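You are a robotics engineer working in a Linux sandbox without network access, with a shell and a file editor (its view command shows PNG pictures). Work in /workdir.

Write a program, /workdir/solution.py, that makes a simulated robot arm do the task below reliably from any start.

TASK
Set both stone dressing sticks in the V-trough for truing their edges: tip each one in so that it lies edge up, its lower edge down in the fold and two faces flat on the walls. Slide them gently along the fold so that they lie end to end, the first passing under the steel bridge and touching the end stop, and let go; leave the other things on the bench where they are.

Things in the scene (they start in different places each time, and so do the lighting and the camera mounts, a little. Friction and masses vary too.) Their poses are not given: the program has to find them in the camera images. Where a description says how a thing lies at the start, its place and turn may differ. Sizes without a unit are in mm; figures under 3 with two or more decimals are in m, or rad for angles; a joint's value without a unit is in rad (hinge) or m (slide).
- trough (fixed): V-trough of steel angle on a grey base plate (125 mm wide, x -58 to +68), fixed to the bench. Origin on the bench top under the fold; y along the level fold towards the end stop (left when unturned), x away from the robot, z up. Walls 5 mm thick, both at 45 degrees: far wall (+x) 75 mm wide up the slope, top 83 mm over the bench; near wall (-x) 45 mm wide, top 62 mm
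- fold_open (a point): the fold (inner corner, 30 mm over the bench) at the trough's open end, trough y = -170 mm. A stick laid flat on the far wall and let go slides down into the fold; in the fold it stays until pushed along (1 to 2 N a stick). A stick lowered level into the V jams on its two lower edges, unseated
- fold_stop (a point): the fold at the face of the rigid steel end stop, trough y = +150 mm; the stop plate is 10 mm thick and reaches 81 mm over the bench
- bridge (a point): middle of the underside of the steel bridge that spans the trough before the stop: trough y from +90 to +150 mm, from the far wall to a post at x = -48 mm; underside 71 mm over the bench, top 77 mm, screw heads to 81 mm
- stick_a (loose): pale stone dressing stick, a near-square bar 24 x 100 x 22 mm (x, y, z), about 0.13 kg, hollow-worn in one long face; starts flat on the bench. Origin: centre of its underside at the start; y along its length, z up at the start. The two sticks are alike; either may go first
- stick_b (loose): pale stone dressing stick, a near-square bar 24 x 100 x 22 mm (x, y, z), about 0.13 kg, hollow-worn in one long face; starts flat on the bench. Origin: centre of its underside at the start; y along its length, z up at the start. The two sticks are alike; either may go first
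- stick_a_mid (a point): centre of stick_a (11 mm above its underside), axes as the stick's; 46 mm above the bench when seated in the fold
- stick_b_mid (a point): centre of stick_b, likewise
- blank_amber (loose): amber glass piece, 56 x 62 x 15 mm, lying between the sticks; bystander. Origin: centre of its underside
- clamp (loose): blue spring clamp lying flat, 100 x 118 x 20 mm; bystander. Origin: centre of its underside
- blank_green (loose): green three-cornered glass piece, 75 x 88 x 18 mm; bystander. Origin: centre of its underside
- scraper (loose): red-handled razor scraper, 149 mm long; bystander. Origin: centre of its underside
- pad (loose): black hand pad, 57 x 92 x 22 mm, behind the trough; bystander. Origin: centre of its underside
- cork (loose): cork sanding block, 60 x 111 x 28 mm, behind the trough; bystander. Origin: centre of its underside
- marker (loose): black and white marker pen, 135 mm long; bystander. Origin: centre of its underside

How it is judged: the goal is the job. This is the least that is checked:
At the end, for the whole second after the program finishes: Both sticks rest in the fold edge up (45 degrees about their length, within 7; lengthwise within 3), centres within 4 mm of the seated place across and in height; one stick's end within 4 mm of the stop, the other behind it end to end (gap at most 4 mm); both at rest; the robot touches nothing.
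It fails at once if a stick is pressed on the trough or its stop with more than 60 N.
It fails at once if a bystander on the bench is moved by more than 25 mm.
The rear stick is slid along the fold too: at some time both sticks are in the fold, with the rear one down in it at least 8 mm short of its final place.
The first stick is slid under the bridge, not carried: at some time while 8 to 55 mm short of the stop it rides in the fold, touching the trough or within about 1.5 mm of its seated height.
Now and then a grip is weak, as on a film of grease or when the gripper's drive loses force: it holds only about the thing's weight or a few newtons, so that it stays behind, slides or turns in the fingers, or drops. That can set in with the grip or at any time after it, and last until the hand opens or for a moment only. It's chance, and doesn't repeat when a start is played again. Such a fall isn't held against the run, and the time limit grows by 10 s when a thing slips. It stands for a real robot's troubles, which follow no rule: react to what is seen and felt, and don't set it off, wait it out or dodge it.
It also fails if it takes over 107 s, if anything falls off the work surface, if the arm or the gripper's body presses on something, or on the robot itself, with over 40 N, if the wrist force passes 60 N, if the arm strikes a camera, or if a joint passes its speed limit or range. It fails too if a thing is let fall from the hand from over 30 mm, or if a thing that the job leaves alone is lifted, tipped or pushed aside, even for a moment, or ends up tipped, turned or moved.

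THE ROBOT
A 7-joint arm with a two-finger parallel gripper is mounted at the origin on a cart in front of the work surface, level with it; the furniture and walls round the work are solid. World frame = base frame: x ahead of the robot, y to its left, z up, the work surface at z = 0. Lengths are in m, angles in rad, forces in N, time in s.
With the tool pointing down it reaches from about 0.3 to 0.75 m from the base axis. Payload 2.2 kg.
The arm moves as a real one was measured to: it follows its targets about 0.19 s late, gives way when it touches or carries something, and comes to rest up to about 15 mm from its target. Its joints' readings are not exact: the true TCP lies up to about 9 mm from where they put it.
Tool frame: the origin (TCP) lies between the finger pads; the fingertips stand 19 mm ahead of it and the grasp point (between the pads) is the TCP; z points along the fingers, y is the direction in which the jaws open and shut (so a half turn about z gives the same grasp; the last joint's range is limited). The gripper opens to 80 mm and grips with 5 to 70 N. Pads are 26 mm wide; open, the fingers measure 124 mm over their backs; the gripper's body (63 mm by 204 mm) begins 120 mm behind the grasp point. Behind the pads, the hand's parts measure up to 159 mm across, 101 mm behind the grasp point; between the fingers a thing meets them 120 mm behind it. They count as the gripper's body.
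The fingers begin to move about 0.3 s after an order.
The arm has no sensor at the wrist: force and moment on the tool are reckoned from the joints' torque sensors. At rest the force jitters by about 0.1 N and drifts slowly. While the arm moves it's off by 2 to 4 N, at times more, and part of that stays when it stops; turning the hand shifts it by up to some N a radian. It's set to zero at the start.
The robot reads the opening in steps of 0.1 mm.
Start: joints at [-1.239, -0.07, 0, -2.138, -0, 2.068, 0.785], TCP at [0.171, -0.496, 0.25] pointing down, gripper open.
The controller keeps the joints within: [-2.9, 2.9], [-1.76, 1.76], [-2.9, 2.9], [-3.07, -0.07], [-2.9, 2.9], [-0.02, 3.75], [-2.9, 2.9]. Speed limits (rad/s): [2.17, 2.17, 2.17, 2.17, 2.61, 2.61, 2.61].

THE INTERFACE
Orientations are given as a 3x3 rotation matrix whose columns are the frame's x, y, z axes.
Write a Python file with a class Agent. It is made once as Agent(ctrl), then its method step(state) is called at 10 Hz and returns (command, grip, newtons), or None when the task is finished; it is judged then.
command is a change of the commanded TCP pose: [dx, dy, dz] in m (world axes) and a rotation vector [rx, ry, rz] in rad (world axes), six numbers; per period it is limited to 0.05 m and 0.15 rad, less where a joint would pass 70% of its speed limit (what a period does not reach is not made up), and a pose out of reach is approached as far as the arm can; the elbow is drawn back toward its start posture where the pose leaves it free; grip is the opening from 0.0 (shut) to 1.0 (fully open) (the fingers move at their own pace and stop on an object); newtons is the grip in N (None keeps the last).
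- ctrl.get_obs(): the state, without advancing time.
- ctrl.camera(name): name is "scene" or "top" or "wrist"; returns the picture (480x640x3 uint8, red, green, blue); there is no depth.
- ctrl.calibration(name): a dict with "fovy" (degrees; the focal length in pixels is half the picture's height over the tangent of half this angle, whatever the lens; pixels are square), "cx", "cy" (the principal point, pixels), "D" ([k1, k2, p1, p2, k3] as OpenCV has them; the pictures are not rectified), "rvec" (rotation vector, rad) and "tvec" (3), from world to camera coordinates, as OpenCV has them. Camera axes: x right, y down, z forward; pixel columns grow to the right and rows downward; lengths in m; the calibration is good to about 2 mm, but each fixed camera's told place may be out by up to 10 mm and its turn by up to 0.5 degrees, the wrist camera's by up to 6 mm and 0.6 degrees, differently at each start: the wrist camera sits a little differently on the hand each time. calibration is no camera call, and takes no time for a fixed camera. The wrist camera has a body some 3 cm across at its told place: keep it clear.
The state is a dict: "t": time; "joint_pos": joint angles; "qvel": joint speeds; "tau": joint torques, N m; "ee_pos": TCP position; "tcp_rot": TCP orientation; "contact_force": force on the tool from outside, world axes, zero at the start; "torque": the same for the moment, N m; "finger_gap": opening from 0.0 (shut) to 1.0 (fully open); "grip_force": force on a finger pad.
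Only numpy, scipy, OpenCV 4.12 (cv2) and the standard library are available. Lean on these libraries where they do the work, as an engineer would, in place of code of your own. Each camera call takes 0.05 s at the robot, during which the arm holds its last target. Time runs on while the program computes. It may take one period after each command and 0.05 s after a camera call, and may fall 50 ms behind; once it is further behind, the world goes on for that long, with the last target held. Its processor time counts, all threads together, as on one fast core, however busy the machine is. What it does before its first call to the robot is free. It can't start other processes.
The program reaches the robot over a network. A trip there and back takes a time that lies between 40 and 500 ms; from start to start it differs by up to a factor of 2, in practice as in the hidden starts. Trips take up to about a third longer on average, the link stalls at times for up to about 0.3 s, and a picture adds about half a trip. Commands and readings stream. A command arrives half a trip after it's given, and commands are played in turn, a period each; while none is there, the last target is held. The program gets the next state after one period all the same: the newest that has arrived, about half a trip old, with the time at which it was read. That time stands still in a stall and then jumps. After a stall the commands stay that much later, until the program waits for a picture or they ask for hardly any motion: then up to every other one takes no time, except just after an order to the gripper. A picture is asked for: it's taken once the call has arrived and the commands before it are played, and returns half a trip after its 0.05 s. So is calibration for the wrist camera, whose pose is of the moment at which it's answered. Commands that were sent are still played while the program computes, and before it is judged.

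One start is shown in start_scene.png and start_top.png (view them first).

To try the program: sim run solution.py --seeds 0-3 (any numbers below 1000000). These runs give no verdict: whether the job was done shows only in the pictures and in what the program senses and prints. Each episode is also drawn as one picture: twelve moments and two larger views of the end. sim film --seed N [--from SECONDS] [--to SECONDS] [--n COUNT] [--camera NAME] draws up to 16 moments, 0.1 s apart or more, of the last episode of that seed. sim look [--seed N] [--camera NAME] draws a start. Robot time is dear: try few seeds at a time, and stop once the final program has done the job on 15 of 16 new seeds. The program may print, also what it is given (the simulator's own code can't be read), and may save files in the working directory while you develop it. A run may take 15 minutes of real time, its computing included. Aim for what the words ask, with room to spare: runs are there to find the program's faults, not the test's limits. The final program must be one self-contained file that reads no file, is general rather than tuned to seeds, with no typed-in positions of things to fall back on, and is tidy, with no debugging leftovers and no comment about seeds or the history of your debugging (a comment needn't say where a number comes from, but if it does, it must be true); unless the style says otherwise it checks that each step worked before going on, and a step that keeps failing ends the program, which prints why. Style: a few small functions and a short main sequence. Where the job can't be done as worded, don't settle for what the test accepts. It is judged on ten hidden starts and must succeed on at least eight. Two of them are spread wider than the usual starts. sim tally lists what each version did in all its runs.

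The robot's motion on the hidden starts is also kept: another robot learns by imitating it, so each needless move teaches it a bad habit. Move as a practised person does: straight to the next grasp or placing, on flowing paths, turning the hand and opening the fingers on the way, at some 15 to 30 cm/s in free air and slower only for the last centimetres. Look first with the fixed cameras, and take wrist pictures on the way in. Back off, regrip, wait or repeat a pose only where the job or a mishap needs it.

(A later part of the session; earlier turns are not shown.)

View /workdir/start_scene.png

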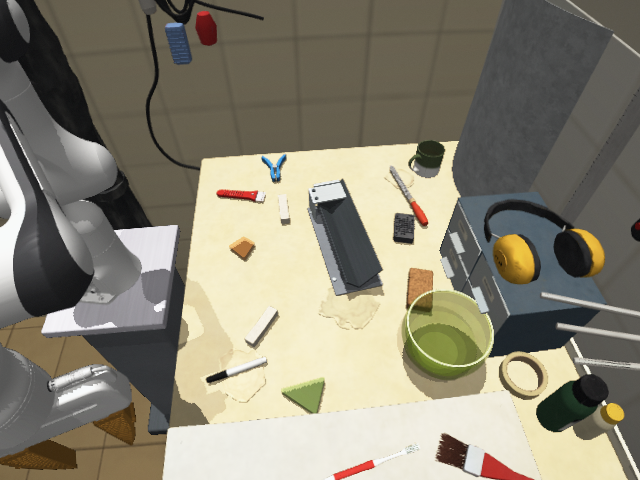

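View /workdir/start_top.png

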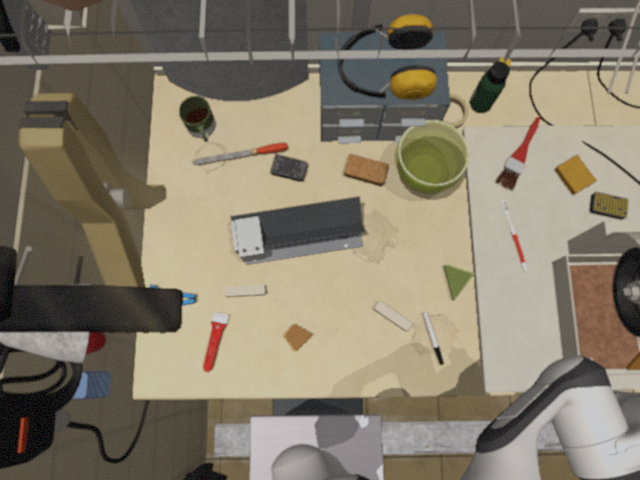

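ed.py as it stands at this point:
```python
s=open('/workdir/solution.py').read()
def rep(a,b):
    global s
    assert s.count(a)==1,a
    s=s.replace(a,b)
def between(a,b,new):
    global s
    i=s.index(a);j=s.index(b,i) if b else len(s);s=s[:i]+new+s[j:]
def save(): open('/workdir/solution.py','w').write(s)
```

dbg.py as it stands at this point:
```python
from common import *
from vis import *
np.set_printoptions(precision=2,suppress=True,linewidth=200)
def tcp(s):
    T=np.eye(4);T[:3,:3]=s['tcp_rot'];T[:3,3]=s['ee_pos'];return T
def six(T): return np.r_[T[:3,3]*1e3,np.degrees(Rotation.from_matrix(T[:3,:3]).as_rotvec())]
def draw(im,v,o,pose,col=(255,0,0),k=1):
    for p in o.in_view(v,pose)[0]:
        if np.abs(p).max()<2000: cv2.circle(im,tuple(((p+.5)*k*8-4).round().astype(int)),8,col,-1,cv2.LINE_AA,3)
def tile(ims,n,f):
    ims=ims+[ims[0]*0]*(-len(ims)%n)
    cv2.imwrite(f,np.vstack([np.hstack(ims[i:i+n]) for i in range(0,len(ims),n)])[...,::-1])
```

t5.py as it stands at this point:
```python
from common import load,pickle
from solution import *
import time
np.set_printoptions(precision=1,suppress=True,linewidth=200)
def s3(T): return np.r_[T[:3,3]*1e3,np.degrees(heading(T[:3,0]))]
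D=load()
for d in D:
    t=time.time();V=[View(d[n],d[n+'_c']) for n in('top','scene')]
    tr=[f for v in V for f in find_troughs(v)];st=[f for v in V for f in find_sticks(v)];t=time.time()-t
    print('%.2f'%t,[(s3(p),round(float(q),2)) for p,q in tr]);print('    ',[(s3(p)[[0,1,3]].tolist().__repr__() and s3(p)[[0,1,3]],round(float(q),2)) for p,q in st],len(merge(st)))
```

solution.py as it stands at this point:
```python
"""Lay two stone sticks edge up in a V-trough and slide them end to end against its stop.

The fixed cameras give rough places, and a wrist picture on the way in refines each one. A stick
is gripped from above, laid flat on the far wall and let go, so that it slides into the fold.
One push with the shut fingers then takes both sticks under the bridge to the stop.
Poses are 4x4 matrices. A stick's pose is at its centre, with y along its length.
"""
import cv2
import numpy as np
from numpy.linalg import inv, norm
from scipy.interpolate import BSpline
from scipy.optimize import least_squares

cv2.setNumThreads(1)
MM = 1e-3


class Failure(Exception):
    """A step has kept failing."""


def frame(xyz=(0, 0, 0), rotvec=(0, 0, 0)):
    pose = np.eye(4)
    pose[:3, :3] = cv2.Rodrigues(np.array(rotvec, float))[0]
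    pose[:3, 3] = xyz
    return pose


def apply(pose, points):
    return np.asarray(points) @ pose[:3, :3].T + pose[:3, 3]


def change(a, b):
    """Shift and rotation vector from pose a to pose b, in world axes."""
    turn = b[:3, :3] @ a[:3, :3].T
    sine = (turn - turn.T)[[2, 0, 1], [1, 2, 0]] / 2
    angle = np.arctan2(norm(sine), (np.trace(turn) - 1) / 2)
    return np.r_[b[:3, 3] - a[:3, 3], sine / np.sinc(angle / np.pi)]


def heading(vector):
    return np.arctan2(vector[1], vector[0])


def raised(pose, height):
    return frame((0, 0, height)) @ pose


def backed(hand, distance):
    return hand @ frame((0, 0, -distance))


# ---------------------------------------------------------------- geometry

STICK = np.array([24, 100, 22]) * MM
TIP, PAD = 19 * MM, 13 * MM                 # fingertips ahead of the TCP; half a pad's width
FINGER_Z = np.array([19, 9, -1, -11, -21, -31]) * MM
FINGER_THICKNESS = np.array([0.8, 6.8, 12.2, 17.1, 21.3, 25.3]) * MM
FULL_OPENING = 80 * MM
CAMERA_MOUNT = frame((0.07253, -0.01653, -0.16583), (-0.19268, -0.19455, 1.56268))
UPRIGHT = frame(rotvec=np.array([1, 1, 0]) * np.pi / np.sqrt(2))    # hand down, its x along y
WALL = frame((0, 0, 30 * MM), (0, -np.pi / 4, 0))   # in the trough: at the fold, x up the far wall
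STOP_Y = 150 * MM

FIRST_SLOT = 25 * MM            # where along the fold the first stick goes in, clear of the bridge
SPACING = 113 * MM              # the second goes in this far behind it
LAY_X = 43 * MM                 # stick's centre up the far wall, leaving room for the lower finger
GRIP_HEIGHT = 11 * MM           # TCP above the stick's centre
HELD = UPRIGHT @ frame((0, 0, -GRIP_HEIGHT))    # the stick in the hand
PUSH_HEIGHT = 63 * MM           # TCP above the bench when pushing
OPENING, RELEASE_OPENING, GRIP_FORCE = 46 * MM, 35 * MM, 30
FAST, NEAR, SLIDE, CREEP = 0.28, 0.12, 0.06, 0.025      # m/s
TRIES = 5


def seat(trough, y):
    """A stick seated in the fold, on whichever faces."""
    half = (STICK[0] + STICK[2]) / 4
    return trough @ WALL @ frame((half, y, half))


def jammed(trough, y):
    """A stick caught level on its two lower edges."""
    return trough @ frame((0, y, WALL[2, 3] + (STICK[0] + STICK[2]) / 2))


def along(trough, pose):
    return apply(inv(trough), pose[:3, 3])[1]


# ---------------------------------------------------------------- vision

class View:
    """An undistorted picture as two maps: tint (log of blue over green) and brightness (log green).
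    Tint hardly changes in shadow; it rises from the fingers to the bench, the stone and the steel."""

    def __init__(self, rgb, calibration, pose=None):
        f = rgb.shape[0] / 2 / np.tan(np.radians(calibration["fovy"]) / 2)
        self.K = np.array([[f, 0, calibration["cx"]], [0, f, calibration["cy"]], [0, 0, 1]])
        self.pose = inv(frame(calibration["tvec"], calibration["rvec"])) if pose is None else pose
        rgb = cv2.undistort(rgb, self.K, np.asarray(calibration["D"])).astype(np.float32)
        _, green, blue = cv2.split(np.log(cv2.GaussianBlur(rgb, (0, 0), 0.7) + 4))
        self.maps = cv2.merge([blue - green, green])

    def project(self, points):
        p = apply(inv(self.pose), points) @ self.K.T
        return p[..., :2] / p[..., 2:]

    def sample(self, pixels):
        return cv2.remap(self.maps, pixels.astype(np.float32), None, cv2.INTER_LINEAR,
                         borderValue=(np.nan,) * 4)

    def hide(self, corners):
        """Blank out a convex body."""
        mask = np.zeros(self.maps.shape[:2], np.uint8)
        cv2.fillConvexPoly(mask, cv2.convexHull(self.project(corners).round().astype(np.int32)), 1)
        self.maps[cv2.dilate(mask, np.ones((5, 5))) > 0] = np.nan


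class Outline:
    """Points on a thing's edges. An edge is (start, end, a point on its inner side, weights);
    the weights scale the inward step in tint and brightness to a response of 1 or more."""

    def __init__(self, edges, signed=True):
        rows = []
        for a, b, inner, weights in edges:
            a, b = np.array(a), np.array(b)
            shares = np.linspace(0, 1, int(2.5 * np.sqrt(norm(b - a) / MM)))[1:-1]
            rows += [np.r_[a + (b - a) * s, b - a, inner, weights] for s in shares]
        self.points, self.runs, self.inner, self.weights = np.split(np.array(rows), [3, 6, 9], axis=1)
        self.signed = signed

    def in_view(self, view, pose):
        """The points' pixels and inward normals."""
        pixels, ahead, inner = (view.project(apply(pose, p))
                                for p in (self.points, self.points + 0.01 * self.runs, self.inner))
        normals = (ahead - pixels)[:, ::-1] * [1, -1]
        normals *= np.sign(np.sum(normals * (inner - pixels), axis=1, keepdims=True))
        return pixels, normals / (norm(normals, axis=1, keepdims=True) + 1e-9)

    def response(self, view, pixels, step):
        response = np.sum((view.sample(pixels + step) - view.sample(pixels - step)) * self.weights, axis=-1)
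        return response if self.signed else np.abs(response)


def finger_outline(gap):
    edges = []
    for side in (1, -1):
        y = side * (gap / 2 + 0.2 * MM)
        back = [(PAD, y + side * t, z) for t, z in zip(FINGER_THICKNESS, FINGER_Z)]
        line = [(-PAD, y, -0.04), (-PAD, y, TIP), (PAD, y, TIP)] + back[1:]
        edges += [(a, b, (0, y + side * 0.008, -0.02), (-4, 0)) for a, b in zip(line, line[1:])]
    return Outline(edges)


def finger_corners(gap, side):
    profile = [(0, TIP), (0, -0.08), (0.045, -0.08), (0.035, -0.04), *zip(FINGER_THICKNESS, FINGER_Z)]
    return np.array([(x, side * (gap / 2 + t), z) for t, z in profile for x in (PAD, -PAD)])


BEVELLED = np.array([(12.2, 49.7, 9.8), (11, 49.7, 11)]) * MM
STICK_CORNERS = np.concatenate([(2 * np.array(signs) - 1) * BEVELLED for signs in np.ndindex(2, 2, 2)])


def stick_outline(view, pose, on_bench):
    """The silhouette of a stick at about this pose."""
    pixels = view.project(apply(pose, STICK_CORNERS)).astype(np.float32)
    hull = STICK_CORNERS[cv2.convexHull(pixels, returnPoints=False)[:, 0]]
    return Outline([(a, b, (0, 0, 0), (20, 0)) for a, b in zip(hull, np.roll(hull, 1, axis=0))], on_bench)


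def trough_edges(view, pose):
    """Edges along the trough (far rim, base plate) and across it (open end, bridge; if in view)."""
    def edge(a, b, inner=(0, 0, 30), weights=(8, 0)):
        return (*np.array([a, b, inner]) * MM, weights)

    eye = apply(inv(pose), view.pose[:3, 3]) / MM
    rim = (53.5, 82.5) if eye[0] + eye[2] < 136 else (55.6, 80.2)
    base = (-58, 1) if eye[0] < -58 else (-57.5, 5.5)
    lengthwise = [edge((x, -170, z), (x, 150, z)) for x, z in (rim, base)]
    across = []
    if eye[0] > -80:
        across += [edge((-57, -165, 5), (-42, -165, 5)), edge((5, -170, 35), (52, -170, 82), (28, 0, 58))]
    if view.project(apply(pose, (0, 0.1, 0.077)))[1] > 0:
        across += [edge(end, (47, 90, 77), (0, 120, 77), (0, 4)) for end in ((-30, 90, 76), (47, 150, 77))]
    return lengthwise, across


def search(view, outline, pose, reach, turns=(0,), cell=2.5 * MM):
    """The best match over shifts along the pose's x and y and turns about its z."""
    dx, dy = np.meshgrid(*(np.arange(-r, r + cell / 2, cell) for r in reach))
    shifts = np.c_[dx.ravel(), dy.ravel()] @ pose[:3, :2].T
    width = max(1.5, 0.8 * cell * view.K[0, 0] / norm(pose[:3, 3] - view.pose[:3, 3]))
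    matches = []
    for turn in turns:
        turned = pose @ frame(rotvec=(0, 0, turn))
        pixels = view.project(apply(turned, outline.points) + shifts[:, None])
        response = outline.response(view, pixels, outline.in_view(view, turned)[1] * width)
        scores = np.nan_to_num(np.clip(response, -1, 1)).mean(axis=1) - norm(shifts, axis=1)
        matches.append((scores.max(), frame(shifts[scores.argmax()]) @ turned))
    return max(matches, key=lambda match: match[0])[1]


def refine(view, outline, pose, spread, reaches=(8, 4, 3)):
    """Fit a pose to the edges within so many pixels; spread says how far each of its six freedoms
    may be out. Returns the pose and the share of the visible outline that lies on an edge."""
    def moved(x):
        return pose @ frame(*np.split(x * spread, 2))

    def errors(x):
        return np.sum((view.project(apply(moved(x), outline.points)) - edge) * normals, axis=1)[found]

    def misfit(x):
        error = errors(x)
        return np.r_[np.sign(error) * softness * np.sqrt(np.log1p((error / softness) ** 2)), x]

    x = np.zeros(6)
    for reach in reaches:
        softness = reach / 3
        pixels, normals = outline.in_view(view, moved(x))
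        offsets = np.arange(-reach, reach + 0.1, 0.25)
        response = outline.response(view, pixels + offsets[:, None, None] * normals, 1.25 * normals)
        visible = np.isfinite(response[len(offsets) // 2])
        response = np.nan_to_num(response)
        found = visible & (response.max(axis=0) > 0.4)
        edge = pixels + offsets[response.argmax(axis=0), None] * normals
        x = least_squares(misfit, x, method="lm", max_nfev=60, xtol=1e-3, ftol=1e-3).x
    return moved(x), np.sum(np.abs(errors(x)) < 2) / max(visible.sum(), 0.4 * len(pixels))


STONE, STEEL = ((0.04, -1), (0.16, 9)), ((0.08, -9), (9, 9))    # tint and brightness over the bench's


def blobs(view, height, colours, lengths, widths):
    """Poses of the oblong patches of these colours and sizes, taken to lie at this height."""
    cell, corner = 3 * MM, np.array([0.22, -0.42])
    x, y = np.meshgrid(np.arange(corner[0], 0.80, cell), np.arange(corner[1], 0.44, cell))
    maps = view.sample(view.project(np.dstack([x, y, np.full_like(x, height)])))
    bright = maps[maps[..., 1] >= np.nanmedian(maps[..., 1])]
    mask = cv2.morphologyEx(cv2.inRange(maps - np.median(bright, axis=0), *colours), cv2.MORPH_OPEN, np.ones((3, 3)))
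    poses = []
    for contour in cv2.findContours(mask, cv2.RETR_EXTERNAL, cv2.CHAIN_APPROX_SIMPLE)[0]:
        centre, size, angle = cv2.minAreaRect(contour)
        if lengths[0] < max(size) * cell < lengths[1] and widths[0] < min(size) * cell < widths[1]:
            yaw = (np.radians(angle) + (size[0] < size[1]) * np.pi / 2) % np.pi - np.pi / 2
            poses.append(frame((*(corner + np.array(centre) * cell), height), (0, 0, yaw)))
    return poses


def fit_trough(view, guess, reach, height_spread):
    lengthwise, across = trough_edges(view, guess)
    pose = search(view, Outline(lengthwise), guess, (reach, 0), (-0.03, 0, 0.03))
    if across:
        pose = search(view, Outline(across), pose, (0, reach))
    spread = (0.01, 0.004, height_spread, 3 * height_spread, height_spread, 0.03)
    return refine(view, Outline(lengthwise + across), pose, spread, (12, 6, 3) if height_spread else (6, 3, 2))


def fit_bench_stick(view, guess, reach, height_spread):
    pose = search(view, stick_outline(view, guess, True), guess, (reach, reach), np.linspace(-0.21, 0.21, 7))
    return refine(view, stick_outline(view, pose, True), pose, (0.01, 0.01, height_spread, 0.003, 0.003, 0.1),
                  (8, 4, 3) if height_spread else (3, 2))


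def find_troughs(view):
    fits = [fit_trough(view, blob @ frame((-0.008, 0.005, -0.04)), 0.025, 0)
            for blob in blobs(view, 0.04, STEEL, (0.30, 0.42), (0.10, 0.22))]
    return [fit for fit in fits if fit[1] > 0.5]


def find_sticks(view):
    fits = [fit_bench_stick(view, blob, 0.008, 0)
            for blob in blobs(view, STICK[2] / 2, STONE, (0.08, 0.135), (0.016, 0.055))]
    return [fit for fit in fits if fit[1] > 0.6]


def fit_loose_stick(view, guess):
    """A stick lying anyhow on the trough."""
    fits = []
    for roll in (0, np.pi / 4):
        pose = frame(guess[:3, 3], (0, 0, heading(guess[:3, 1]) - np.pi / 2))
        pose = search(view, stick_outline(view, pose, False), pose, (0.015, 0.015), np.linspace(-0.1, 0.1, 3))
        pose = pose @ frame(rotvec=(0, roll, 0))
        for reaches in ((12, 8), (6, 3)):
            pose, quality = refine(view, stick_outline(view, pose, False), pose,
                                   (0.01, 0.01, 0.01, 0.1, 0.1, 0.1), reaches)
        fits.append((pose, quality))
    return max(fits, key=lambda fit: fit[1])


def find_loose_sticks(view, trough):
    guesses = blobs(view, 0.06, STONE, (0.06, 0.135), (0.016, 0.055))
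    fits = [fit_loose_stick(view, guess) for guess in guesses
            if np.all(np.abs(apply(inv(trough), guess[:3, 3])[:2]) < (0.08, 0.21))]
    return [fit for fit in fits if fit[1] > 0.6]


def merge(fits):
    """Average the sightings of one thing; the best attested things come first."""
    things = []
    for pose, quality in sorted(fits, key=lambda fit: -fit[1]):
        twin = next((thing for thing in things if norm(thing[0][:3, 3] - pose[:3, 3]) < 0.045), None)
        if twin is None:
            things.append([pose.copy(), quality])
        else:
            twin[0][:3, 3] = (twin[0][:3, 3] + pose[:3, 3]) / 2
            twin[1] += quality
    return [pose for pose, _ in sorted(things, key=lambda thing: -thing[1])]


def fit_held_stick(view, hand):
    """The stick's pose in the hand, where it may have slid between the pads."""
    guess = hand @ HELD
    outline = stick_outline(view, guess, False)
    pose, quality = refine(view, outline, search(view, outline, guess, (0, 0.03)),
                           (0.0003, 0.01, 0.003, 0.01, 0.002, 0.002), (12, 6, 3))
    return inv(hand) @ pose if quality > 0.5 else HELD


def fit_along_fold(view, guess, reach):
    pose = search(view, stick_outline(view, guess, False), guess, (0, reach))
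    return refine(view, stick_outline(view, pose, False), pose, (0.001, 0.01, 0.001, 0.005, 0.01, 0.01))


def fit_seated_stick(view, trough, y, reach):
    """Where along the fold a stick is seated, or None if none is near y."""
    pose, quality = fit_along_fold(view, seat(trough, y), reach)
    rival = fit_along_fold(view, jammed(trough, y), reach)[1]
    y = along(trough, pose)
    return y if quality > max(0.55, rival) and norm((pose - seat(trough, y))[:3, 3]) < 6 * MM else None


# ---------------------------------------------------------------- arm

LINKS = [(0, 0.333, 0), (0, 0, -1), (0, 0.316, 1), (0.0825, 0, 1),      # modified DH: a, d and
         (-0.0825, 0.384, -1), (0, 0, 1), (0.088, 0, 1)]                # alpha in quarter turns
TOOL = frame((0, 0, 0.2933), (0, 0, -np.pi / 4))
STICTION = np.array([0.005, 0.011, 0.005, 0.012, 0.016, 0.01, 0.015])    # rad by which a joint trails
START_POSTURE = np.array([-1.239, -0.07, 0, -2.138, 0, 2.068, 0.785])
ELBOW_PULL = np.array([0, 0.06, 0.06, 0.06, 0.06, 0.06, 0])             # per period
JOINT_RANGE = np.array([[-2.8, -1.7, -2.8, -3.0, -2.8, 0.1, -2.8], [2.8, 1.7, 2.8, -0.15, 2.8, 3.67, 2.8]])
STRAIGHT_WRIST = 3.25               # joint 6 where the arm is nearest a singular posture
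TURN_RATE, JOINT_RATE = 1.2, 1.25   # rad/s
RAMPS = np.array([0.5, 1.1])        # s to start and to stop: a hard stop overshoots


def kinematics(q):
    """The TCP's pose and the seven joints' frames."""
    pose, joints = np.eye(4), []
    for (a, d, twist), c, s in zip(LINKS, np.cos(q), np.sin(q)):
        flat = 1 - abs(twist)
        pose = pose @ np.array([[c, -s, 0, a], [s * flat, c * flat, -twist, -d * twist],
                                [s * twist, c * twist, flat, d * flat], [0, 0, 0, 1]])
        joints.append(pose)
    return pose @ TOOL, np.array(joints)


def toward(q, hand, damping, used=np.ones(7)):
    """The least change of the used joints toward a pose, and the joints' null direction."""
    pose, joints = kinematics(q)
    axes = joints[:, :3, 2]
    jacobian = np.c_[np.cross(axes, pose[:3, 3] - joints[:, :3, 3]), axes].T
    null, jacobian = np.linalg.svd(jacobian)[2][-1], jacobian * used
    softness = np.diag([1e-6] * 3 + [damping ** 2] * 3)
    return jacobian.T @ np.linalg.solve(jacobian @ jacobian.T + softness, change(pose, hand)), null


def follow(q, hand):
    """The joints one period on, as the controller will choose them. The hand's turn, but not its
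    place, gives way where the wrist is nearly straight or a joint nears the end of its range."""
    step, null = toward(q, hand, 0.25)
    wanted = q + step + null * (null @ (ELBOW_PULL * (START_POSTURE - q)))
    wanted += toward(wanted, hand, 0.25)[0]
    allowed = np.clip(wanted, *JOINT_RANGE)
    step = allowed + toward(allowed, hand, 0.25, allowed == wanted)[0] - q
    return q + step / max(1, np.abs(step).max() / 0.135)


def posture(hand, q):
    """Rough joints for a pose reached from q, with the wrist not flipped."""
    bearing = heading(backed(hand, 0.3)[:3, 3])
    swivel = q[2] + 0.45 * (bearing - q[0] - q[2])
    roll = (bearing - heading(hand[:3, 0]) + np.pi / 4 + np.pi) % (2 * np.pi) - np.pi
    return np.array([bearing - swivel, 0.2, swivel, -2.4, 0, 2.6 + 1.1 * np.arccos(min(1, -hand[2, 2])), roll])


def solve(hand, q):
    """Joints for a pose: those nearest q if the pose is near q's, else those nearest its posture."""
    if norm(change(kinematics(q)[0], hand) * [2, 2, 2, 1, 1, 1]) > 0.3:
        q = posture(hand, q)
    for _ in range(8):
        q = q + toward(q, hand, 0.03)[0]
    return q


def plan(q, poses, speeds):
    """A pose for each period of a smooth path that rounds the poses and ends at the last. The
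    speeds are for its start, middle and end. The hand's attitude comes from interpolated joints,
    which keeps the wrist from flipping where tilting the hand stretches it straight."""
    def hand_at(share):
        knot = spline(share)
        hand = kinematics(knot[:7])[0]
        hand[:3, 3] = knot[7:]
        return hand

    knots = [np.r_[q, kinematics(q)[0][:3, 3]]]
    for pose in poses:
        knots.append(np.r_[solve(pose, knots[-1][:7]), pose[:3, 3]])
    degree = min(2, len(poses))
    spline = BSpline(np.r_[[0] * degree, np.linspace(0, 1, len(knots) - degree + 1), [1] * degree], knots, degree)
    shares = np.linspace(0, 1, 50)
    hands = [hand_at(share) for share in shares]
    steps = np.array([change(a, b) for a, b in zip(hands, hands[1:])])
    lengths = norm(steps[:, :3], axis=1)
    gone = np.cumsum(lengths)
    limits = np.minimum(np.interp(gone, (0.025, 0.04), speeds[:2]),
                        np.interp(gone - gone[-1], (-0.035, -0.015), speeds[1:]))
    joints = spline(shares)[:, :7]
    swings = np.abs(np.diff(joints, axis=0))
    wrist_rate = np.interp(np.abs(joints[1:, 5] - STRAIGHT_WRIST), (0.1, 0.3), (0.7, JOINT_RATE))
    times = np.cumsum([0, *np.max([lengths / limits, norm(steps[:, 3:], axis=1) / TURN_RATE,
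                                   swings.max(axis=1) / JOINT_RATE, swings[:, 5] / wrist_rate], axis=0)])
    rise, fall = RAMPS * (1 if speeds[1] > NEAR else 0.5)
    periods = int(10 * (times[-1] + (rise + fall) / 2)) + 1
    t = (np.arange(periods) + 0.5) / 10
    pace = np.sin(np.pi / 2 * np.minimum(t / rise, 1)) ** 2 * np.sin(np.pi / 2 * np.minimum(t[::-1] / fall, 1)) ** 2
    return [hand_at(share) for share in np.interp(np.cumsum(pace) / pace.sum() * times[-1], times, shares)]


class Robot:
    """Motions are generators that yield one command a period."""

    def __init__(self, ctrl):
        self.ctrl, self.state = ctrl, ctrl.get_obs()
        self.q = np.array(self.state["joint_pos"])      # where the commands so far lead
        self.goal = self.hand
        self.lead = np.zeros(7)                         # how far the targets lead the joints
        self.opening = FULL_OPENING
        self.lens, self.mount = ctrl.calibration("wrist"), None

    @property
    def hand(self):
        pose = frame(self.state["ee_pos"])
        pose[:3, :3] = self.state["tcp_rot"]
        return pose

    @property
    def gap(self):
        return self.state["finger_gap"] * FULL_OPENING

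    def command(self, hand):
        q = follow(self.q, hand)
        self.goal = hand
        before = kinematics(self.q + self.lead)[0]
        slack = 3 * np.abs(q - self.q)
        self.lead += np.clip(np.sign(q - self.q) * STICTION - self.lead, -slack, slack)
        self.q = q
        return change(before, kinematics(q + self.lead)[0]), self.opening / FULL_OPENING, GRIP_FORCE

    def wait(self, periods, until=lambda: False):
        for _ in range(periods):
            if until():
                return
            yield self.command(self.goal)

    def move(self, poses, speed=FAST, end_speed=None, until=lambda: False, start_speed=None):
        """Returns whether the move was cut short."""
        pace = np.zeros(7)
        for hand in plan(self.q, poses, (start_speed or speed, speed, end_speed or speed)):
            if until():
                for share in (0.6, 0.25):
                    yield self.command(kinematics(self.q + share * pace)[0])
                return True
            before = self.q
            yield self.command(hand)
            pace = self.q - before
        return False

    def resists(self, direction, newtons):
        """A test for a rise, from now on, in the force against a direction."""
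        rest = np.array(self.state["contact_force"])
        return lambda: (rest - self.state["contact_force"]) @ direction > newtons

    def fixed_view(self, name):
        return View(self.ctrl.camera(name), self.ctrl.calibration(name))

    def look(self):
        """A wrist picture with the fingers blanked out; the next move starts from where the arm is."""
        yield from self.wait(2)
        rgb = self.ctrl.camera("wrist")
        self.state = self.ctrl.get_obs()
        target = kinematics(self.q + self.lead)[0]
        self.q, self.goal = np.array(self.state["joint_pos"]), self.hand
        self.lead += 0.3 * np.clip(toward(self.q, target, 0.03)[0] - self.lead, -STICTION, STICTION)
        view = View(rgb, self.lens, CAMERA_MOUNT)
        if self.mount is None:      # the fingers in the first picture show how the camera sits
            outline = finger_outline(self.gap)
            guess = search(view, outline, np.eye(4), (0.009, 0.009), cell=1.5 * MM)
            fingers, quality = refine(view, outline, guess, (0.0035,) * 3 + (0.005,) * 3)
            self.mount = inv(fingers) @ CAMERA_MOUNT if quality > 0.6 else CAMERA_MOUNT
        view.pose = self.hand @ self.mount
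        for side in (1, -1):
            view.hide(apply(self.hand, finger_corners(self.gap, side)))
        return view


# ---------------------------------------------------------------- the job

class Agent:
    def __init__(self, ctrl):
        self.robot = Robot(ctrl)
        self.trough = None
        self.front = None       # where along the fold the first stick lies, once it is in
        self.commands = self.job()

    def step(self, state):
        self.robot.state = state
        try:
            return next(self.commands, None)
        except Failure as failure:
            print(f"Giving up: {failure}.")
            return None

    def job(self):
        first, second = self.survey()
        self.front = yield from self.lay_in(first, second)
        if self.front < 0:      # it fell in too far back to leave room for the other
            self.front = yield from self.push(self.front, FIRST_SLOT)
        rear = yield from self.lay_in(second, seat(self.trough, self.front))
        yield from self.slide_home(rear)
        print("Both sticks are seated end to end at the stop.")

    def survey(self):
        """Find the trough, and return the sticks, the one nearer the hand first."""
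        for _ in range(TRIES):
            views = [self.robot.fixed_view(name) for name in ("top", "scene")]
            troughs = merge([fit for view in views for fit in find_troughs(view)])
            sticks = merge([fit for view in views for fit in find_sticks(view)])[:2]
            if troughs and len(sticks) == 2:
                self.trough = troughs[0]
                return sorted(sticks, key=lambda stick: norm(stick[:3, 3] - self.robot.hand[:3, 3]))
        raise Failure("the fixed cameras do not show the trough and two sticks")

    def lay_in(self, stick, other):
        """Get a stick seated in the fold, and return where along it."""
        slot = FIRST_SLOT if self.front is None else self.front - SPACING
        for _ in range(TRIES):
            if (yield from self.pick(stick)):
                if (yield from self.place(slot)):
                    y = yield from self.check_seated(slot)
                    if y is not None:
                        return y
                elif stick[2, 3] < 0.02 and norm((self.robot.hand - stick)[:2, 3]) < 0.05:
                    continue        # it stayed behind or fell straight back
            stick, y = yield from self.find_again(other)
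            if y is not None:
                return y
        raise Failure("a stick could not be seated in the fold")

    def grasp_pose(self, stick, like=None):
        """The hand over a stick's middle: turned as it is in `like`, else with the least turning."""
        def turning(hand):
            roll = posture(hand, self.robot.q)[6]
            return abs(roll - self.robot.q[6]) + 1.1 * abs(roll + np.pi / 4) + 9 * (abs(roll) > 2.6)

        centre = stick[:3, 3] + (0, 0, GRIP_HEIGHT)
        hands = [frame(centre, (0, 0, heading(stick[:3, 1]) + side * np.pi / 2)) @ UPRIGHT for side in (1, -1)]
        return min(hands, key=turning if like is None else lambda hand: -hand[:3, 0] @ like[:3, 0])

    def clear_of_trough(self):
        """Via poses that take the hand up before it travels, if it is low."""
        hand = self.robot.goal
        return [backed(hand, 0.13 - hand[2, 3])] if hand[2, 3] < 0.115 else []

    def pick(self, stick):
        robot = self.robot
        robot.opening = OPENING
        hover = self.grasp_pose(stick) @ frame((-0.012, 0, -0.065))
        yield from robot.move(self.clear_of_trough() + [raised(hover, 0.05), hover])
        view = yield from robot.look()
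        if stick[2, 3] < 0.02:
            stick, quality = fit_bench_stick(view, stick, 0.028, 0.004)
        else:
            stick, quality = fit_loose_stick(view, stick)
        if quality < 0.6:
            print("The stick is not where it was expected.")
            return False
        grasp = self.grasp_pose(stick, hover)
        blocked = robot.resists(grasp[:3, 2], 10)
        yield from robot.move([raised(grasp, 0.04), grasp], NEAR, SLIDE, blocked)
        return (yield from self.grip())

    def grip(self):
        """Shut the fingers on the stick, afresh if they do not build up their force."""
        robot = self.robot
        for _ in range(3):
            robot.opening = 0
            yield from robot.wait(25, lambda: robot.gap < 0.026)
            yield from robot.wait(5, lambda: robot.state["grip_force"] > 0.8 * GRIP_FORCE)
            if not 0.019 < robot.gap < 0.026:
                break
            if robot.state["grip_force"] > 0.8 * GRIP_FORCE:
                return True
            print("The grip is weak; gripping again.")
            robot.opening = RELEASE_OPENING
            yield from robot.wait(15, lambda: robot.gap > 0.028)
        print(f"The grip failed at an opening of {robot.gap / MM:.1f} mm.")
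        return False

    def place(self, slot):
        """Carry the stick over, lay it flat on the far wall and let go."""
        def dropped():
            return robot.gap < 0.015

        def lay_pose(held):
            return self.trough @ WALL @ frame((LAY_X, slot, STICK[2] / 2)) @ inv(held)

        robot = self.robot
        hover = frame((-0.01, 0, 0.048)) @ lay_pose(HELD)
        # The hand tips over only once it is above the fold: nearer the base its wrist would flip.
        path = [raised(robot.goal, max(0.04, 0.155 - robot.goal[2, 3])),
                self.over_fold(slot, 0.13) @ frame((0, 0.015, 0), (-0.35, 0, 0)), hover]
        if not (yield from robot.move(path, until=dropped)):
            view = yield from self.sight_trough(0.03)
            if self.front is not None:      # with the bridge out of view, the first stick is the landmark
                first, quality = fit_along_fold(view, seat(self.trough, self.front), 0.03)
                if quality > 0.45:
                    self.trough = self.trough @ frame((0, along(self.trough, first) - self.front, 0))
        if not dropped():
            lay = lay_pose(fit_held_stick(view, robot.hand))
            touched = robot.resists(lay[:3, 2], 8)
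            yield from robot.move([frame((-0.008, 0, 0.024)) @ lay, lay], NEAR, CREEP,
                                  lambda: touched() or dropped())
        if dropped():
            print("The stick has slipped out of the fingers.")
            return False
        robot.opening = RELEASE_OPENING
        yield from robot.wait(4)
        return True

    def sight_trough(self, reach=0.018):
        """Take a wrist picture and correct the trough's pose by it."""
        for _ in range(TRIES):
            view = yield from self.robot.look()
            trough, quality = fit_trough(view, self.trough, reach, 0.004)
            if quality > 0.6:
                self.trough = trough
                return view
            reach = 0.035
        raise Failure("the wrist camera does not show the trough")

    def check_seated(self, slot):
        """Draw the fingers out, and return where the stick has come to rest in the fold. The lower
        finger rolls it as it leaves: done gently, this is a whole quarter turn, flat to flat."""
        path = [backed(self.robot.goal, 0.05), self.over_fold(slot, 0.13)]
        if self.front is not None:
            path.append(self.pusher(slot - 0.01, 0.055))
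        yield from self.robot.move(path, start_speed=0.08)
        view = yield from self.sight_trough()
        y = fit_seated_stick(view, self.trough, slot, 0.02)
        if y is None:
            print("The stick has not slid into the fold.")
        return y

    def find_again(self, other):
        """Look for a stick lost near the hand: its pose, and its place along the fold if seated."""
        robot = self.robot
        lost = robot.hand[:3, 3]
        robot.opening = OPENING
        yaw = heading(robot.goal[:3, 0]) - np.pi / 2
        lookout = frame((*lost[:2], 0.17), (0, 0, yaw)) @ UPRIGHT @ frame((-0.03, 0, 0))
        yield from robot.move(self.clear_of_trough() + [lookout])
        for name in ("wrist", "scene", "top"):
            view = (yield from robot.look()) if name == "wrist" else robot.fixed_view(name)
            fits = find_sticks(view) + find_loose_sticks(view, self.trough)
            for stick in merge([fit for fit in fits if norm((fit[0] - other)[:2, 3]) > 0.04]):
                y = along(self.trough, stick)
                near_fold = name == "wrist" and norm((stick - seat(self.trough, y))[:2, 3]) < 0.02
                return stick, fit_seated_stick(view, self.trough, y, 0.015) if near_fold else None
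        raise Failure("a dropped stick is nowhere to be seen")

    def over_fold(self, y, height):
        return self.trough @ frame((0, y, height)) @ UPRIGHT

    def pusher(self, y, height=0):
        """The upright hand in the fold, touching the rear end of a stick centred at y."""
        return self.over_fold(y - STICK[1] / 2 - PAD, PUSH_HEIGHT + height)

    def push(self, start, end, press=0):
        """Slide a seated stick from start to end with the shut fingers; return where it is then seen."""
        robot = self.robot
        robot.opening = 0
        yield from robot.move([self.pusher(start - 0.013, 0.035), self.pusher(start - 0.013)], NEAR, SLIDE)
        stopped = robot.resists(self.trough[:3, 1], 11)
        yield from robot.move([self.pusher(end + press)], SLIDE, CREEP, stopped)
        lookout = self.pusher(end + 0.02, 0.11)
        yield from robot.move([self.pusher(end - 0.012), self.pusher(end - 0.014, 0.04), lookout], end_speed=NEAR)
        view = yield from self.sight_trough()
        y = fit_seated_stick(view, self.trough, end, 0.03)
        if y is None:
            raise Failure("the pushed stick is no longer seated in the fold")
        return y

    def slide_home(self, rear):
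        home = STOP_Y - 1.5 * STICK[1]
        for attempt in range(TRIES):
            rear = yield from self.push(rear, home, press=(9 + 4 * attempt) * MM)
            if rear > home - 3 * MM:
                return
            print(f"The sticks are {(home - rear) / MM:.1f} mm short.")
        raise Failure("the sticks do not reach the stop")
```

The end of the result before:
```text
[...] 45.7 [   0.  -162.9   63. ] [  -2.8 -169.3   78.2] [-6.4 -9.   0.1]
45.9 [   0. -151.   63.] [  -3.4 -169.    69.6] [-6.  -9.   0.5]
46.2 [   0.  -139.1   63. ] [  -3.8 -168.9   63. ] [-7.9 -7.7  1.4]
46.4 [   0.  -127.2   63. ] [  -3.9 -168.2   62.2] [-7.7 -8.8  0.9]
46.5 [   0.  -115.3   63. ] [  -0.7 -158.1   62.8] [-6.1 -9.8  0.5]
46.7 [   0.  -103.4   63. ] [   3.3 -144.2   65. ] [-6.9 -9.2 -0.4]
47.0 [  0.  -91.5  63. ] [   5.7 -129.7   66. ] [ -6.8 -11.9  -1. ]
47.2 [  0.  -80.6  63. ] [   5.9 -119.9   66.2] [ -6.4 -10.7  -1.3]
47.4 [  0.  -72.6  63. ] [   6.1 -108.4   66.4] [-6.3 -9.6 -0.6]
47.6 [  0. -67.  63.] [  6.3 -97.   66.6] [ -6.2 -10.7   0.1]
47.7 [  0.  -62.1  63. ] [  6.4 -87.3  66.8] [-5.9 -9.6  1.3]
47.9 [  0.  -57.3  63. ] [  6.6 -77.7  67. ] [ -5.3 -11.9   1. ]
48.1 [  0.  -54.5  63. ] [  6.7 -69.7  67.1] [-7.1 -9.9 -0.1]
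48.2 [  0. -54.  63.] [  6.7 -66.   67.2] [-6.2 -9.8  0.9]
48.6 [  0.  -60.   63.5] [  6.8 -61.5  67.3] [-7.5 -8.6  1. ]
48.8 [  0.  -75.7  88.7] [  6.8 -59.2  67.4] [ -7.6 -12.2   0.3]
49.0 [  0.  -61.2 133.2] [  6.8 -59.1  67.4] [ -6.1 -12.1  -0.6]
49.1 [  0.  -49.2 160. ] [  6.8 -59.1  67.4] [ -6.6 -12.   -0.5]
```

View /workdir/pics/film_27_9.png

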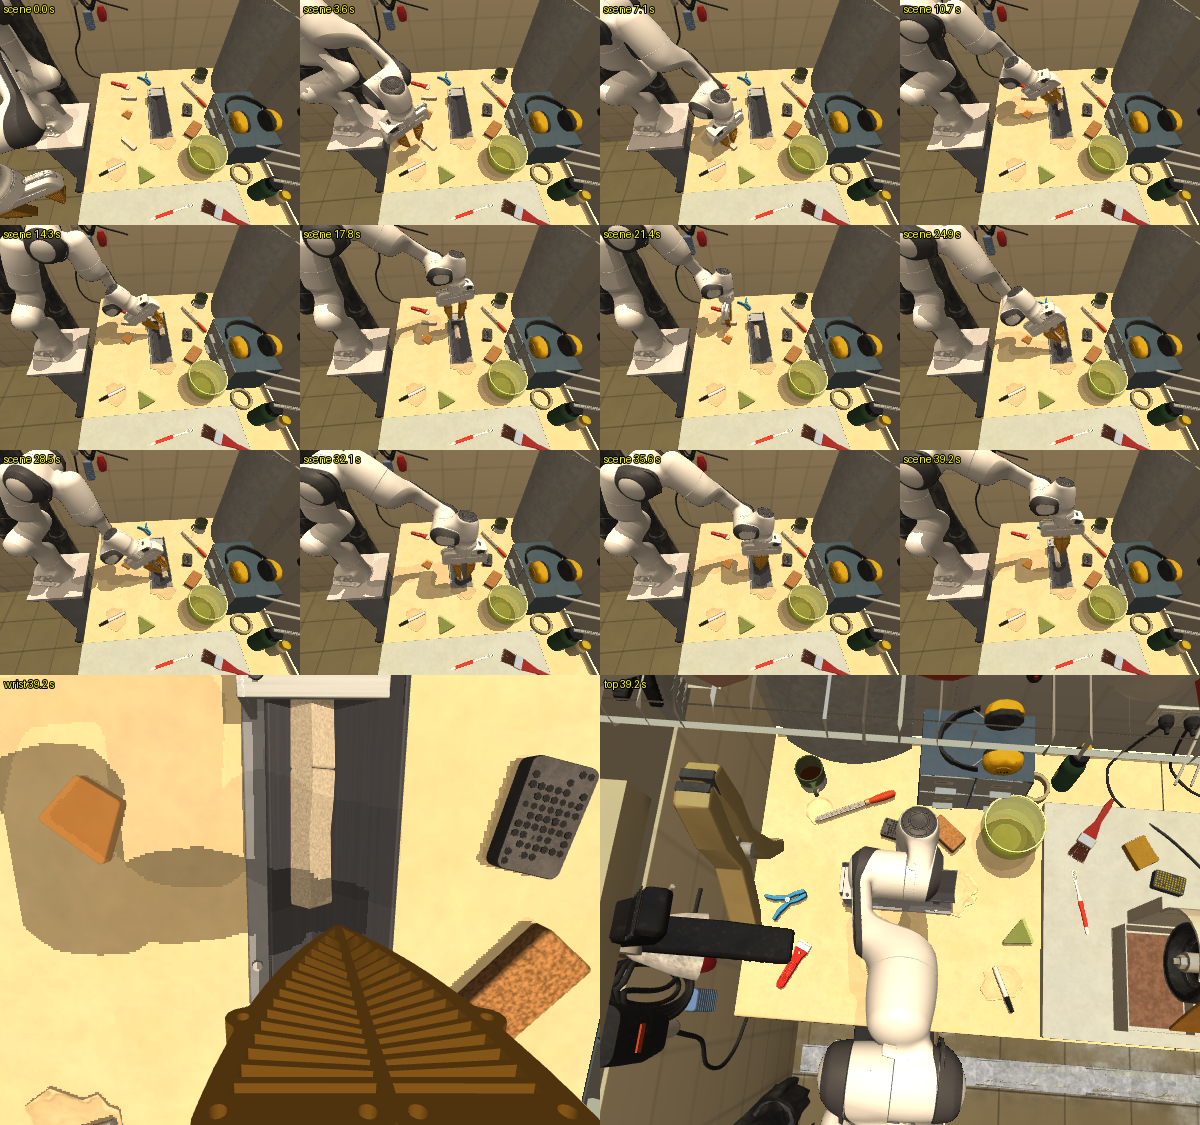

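```bash
cd /workdir && export OMP_NUM_THREADS=1; cat > e6.py <<'EOF'
from ed import *
rep("FIRST_SLOT = 25","FIRST_SLOT = 21");rep("SPACING = 113","SPACING = 114")
rep('''        self.q, self.goal = np.array(self.state["joint_pos"]), self.hand
        self.lead += 0.3 * np.clip(toward(self.q, target, 0.03)[0] - self.lead, -STICTION, STICTION)
''','''        self.q = self.state["joint_pos"] + SETTLING * np.array(self.state["qvel"])
        self.goal = kinematics(self.q)[0]
        self.lead += 0.85 * np.clip(toward(self.q, target, 0.03)[0] - self.lead, -2.5 * STICTION, 2.5 * STICTION)
''')
rep('''START_POSTURE =''','''SETTLING = 0.1                      # s for which a joint runs on after its target has stopped
START_POSTURE =''')
between('def stick_outline','def search(','''def stick_edges(view, pose, weights):
    """The silhouette of a stick at about this pose, in the stick's frame."""
    pixels = view.project(apply(pose, STICK_CORNERS)).astype(np.float32)
    hull = STICK_CORNERS[cv2.convexHull(pixels, returnPoints=False)[:, 0]]
    return [(a, b, (0, 0, 0), weights) for a, b in zip(hull, np.roll(hull, 1, axis=0))]


def stick_outline(view, pose, on_bench):
    return Outline(stick_edges(view, pose, (20, 0)), signed=on_bench)


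def trough_edges(view, pose, front):
    """Edges that fix the trough's place across the fold (far rim, base plate), and those in view
    that fix it along the fold (open end, bridge, or else a stick known to be seated at `front`)."""
    def edge(a, b, inner=(0, 0, 30), weights=(8, 0)):
        return (*np.array([a, b, inner]) * MM, weights)

    eye = apply(inv(pose), view.pose[:3, 3]) / MM
    rim_x, rim_z = (53.5, 82.5) if eye[0] + eye[2] < 136 else (55.6, 80.2)
    base_x, base_z, base_end = (-58, 1, 150) if eye[0] < -58 else (-57.5, 5.5, 80)
    sides = [edge((rim_x, -170, rim_z), (rim_x, 150, rim_z)),
             edge((base_x, -165, base_z), (base_x, base_end, base_z))]
    ends = []
    if eye[0] > -80:
        ends += [edge((-57, -165, 5), (-42, -165, 5)), edge((5, -170, 35), (52, -170, 82), (28, 0, 58))]
    if view.project(apply(pose, (0, 0.095, 0.077)))[1] > 0:
        ends += [edge(end, (47, 90, 77), (0, 120, 77), (0, 4)) for end in ((-30, 90, 76), (47, 150, 77))]
    if not ends and front is not None:
        stick = seat(np.eye(4), front)
        ends = [(*apply(stick, edge[:3]), edge[3]) for edge in stick_edges(view, pose @ stick, (0, 2))]
    return sides, ends


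''')
between('def fit_trough','def fit_bench','''def fit_trough(view, guess, reach, height_spread, front=None):
    sides, ends = trough_edges(view, guess, front)
    pose = search(view, Outline(sides), guess, (reach, 0), (-0.03, 0, 0.03))
    if ends:
        pose = search(view, Outline(ends), pose, (0, reach))
    spread = (0.01, 0.004, height_spread, 3 * height_spread, height_spread, 0.03)
    return refine(view, Outline(sides + ends), pose, spread, (12, 6, 3) if height_spread else (6, 3, 2))


''')
between('def fit_along_fold','    y = along(trough, pose)','''def fit_seated_stick(view, trough, y, reach):
    """Where along the fold a stick is seated, or None if none is near y."""
    def fit(guess):
        pose = search(view, stick_outline(view, guess, False), guess, (0, reach))
        return refine(view, stick_outline(view, pose, False), pose, (0.001, 0.01, 0.001, 0.005, 0.01, 0.01))

    (pose, quality), (_, rival) = fit(seat(trough, y)), fit(jammed(trough, y))
''')
between('''            view = yield from self.sight_trough(0.03)''','''            touched =''','''            view = yield from robot.look()
        if not dropped():
            held = fit_held_stick(view, robot.hand)
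            view.hide(apply(robot.hand @ held, STICK_CORNERS))
            yield from self.sight_trough(view)
            lay = lay_pose(held)
''')
between('    def sight_trough','    def check_seated','''    def sight_trough(self, view=None):
        """Correct the trough's pose by a wrist picture; if that fails, by one from higher up."""
        for _ in range(3):
            view = view or (yield from self.robot.look())
            trough, quality = fit_trough(view, self.trough, 0.03, 0.004, self.front)
            if quality > 0.5:
                self.trough = trough
                return view
            view = None
            yield from self.robot.move([frame((-0.01, 0, 0.015)) @ self.robot.goal], NEAR)
        raise Failure("the wrist camera does not show the trough")

''')
rep("lookout = self.pusher(end + 0.02, 0.11)","lookout = frame((-0.015, 0, 0)) @ self.over_fold(end - 0.035, 0.185)")
rep("press=(9 + 4 * attempt) * MM","press=(20 + 6 * attempt) * MM")
save()
EOF
python3 e6.py; sed -i 's/wrap(.fit_trough.,lambda r,v,g,re,sp: /wrap("fit_trough",lambda r,v,g,re,sp,*_: /' dev.py
cat > t11.py <<'EOF'
from dbg import *
import solution as S,sys
np.set_printoptions(precision=1)
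for f in sys.argv[1:]:
    R=pickle.load(open(f,'rb'));V=[S.View(*p[:2]) for p in R['pics'][:2]];T=S.merge([x for v in V for x in S.find_troughs(v)])[0];print(f,six(T),[round(float(q),2) for v in V for p,q in S.find_sticks(v)]);front=None
    for rgb,c,pose,st,fits in R['pics'][2:]:
        v=S.View(rgb,c,pose);h=tcp(st)
        for s in(1,-1): v.hide(apply(h,S.finger_corners(st['finger_gap']*.08,s)))
        if apply(inv(T),h[:3,3])[0]<-.06 or not fits: continue
        hold=.02<st['finger_gap']*.08<.025
        if hold: H=S.fit_held_stick(v,h);v.hide(apply(h@H,S.STICK_CORNERS))
        T,q=S.fit_trough(v,T,.03,.004,front);print('  %.1f'%st['t'],six(T),'%.2f'%q,end=' ')
        o=S.refine;Q=[]
        def rf(*a): r=o(*a);Q.append(r);return r
        S.refine=rf
        if hold: print('held',six(S.UPRIGHT@H))
        else:
            y=S.along(T,fits[-1][2]);r=S.fit_seated_stick(v,T,y,.02);print('seat',r and round(r*1e3,1),six(inv(S.seat(T,y))@Q[0][0]),'%.2f %.2f'%(Q[0][1],Q[1][1]))
            if front is None: front=r
        S.refine=o
EOF
python3 t11.py d/r_621_120.pkl d/r_622_40.pkl d/r_593_13.pkl d/r_683_0.pkl d/r_612_82.pkl d/r_663_7.pkl d/r_638_-41.pkl; python3 t5.py | grep -v '^  '
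```

```text
d/r_621_120.pkl [611.1 130.    0.    0.    0.   -6.2] [1.0, 1.0, 0.99, 1.0]
  11.1 [624.7 146.4  10.8  -1.1   0.   -4.1] 0.85 held [ -0.2  -2.8 -13.2   0.4   0.    0.1]
  16.3 [624.3 120.   -2.7  -1.9  -0.2  -4.3] 0.81 seat 34.5 [ 2.7  7.3  0.3 -0.  -0.  -0.1] 0.81 0.65
  17.0 [622.4 117.5  -1.4  -2.4  -0.2  -4.7] 0.82 seat 34.7 [ 2.3 -1.9  0.1  0.   0.   0.1] 0.92 0.62
  24.9 [619.3 129.4   2.9  -1.1  -0.3  -5.2] 0.86 held [ -0.1  -2.7 -16.7   0.    0.    0.1]
  30.2 [615.4 122.   -4.1  -1.3  -0.3  -5.1] 1.00 seat -82.5 [-0.1  0.1  2.7  0.   0.  -0.1] 0.90 0.52
  36.4 [621.3 121.5  -1.9  -1.1  -0.3  -5.3] 1.00 seat -1.9 [-0.6 -1.4  2.3 -0.   0.1 -0.2] 0.74 0.57
d/r_622_40.pkl [616.1  40.1   0.    0.    0.    6. ] [0.92, 1.0, 0.76, 0.8]
  11.0 [621.1  51.    3.   -1.5  -0.1   7.6] 0.81 held [  0.3   0.2 -12.6   0.2   0.    0.1]
  16.3 [621.6  39.4  -2.8  -2.3  -0.3   8. ] 0.76 seat 32.8 [ 1.4 -0.9  3.   0.  -0.   0.6] 0.87 0.65
  24.9 [619.1  50.4   1.6  -2.4  -0.4   7.6] 0.70 held [ -0.4   1.5 -11.6   0.2   0.    0.1]
  25.8 [618.8  47.6   1.1  -2.3  -0.5   7.4] 0.66 held [ -0.4   1.5 -11.7   0.2   0.    0.1]
  26.8 [618.7  47.7   1.3  -2.3  -0.6   7.4] 0.66 held [ -0.4   1.5 -11.7   0.2   0.    0.1]
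  27.7 [618.8  47.8   1.3  -2.2  -0.7   7.4] 0.66 held [ -0.4   1.5 -11.7   0.2   0.    0.1]
  28.6 [618.7  47.9   1.4  -2.   -0.7   7.4] 0.66 held [ -0.4   1.5 -11.8   0.2   0.    0.1]
d/r_593_13.pkl [589.2  26.1   0.    0.    0.   -0.5] [1.0, 1.0, 1.0, 1.0]
  11.6 [594.9  22.8   3.3  -1.6  -0.1   0.9] 0.84 held [ -0.1  -8.8 -16.8   0.4   0.    0.1]
  16.7 [595.1  13.1  -0.8  -2.3  -0.2   1.2] 0.77 seat 21.5 [-0.3 -1.   2.4  0.   0.1  0.4] 0.92 0.70
  25.9 [590.8  24.1   1.9  -2.3  -0.6   0.8] 0.68 held [ -0.3   2.  -11.8   0.4   0.    0.1]
  31.2 [591.8  14.5  -1.   -1.7  -0.6   0.9] 1.00 seat -90.7 [-1.1  0.   2.6  0.  -0.  -0. ] 0.93 0.43
  37.6 [593.9  14.6   1.2  -1.2  -0.6   0.7] 1.00 seat -2.2 [-1.5 -1.1  2.1 -0.   0.  -0. ] 0.72 0.58
d/r_683_0.pkl [677.7  10.1   0.    0.    0.   -2.6] [1.0, 1.0, 1.0, 1.0]
  10.9 [689.2   7.9   5.9  -1.   -0.   -2.1] 0.82 held [ -0.4  -7.5 -18.    0.6  -0.   -0.1]
  15.0 [686.3  11.6   3.9  -1.4  -0.   -2. ] 0.88 seat None [ 0.3 -0.9 -0.  -0.  -0.1 -0.2] 0.71 0.87
  18.4 [685.8  -0.    1.8  -1.7  -0.1  -2.2] 0.87 seat None [ 0.2 -0.2 -1.6 -0.   0.3 -0.1] 0.92 1.00
  20.5 [684.7   0.8   1.5  -1.3  -0.1  -2.2] 0.85 seat None [ 0.1  0.   2.1 -0.   0.  -0.1] 0.57 1.00
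  26.0 [685.8  10.5   3.2  -1.2  -0.2  -2.2] 0.87 held [ -0.2   2.6 -12.6   0.1   0.1   0.1]
  30.1 [684.9  11.    2.5  -1.2  -0.2  -2.2] 0.89 seat 21.2 [ -0.9 -18.   -0.7   0.1   0.6  -0.2] 0.80 0.65
  39.1 [682.4  11.9   2.6  -1.2  -0.6  -1.8] 0.72 held [ -0.2   2.  -13.3   0.4   0.    0.1]
  44.4 [680.9   0.2  -1.2  -1.5  -0.6  -2.1] 1.00 seat -92.0 [-0.9  0.3  2.9 -0.   0.  -0.1] 0.94 0.40
  50.9 [684.    0.1   0.1  -1.3  -0.6  -2.4] 1.00 seat -2.9 [-1.4 -0.9  2.5 -0.   0.  -0. ] 0.67 0.56
d/r_612_82.pkl [606.6  82.    0.    0.    0.  -10. ] [1.0, 1.0, 1.0, 1.0]
  10.7 [613.9  89.8   3.   -0.8   0.   -9.3] 0.86 held [-0.2  3.1 -8.7  0.4  0.   0.1]
  14.4 [613.8  93.2   3.8  -0.4  -0.   -9.2] 0.84 seat 12.6 [-0.9 -0.2 -0.3  0.1  0.2 -0.1] 0.76 0.69
  22.9 [615.2  94.9  -1.5   0.3   0.1  -8.9] 0.76 held [ -0.1   5.5 -13.7   0.1   0.    0.1]
  28.1 [613.5  82.1  -0.2  -0.5   0.2  -9.4] 1.00 seat -94.3 [ 3.9  0.   2.1 -0.1  0.1  0.1] 0.92 0.52
  34.0 [612.2  82.3  -1.   -0.8   0.2  -9.4] 1.00 seat 1.3 [ 2.7  0.3  0.4  0.1 -0.1  0. ] 0.73 0.49
d/r_663_7.pkl [648.8  18.2   0.    0.    0.  -10.2] [1.0, 1.0, 0.85, 0.95]
  12.3 [669.1  16.4   2.8  -1.8   0.1  -8.6] 0.80 held [  0.4  -3.6 -12.    0.4   0.    0.1]
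  16.4 [666.   19.1   1.4  -1.6   0.   -8.9] 0.88 seat 13.5 [-0.3  0.  -0.3  0.1  0.1 -0.4] 0.71 0.66
  25.4 [667.   19.4   3.6  -1.2  -0.2  -8.7] 0.70 held [ -0.3   3.3 -11.    0.1   0.    0.1]
  30.8 [662.6   9.3  -2.6  -1.3  -0.2  -8.7] 1.00 seat -114.6 [ 2.1 -0.   1.  -0.   0.   0. ] 0.88 0.52
  35.9 [664.8   8.9  -1.4  -1.2  -0.2  -8.8] 1.00 seat -27.4 [ 2.5 -0.1  1.4 -0.  -0.  -0. ] 0.90 0.48
  41.1 [664.2   9.   -1.6  -1.3  -0.2  -8.8] 1.00 seat 0.5 [ 2.   0.4  0.7  0.  -0.   0. ] 0.71 0.39
d/r_638_-41.pkl [630.2 -35.5   0.    0.    0.   -4.5] [1.0, 0.62, 1.0, 0.96, 0.96]
  10.4 [645.  -31.1   3.2  -1.4  -0.   -4. ] 0.86 held [  0.2   4.1 -11.1  -0.    0.    0.1]
  14.3 [641.1 -28.9   1.4  -1.3  -0.1  -4.2] 0.89 seat 20.6 [-0.9 -0.1 -1.  -0.   0.7  1. ] 0.69 0.60
  22.8 [643.9 -30.7   3.3  -1.   -0.2  -3.9] 0.76 held [ -0.1  -2.3 -10.2  -0.3   0.    0.1]
  28.0 [641.7 -41.5  -2.8  -1.2  -0.2  -4.3] 1.00 seat -110.4 [-0.1 -0.   4.4 -0.1  0.  -0.1] 0.85 0.38
  34.2 [639.1 -41.3  -2.6  -1.1  -0.2  -4.2] 1.00 seat 1.3 [-1.5  0.4  2.7 -0.   0.   0.1] 0.87 0.49
0.13 [(array([637.3, -55.8,   0. ,  -9.7]), 1.0), (array([649.9, -68.4,   0. ,  -9.5]), 0.87)]
0.13 [(array([678.2, -26.5,   0. , -11.3]), 1.0), (array([672.1, -18.7,   0. , -11.2]), 0.87)]
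0.12 [(array([620.6,  -8.9,   0. ,  -1.5]), 1.0), (array([607.3,  -2.4,   0. ,  -1.2]), 1.0)]
0.13 [(array([606.2,  81.2,   0. , -10. ]), 1.0), (array([606.7,  82.5,   0. ,  -8.5]), 0.82)]
0.13 [(array([628.1, -35.1,   0. ,  -5.6]), 0.88), (array([632.1, -35.7,   0. ,  -4.5]), 1.0)]
0.12 [(array([646.2,  17.1,   0. , -10.3]), 0.97), (array([651.4,  19.4,   0. ,  -8.8]), 0.87)]
0.11 [(array([676.2,   5.3,   0. ,  -2.5]), 1.0), (array([679.3,  15. ,   0. ,  -2.4]), 1.0)]
0.11 [(array([613.3, 128.6,   0. ,  -6.2]), 1.0), (array([608.9, 131.4,   0. ,  -6. ]), 0.96)]
0.12 [(array([611.2,  40.6,   0. ,   6.1]), 1.0), (array([620.4,  39.5,   0. ,   6.9]), 1.0)]
0.11 [(array([596.4,  22.5,   0. ,  -0.5]), 1.0), (array([581.9,  29.8,   0. ,   0.1]), 1.0)]
0.12 [(array([595.1,   4.9,   0. ,  -7.8]), 1.0), (array([602.7,  12.9,   0. ,  -7.6]), 0.87)]
0.12 [(array([618.6, -40.9,   0. , -11. ]), 1.0), (array([623.8, -44.8,   0. , -10.2]), 0.96)]
```

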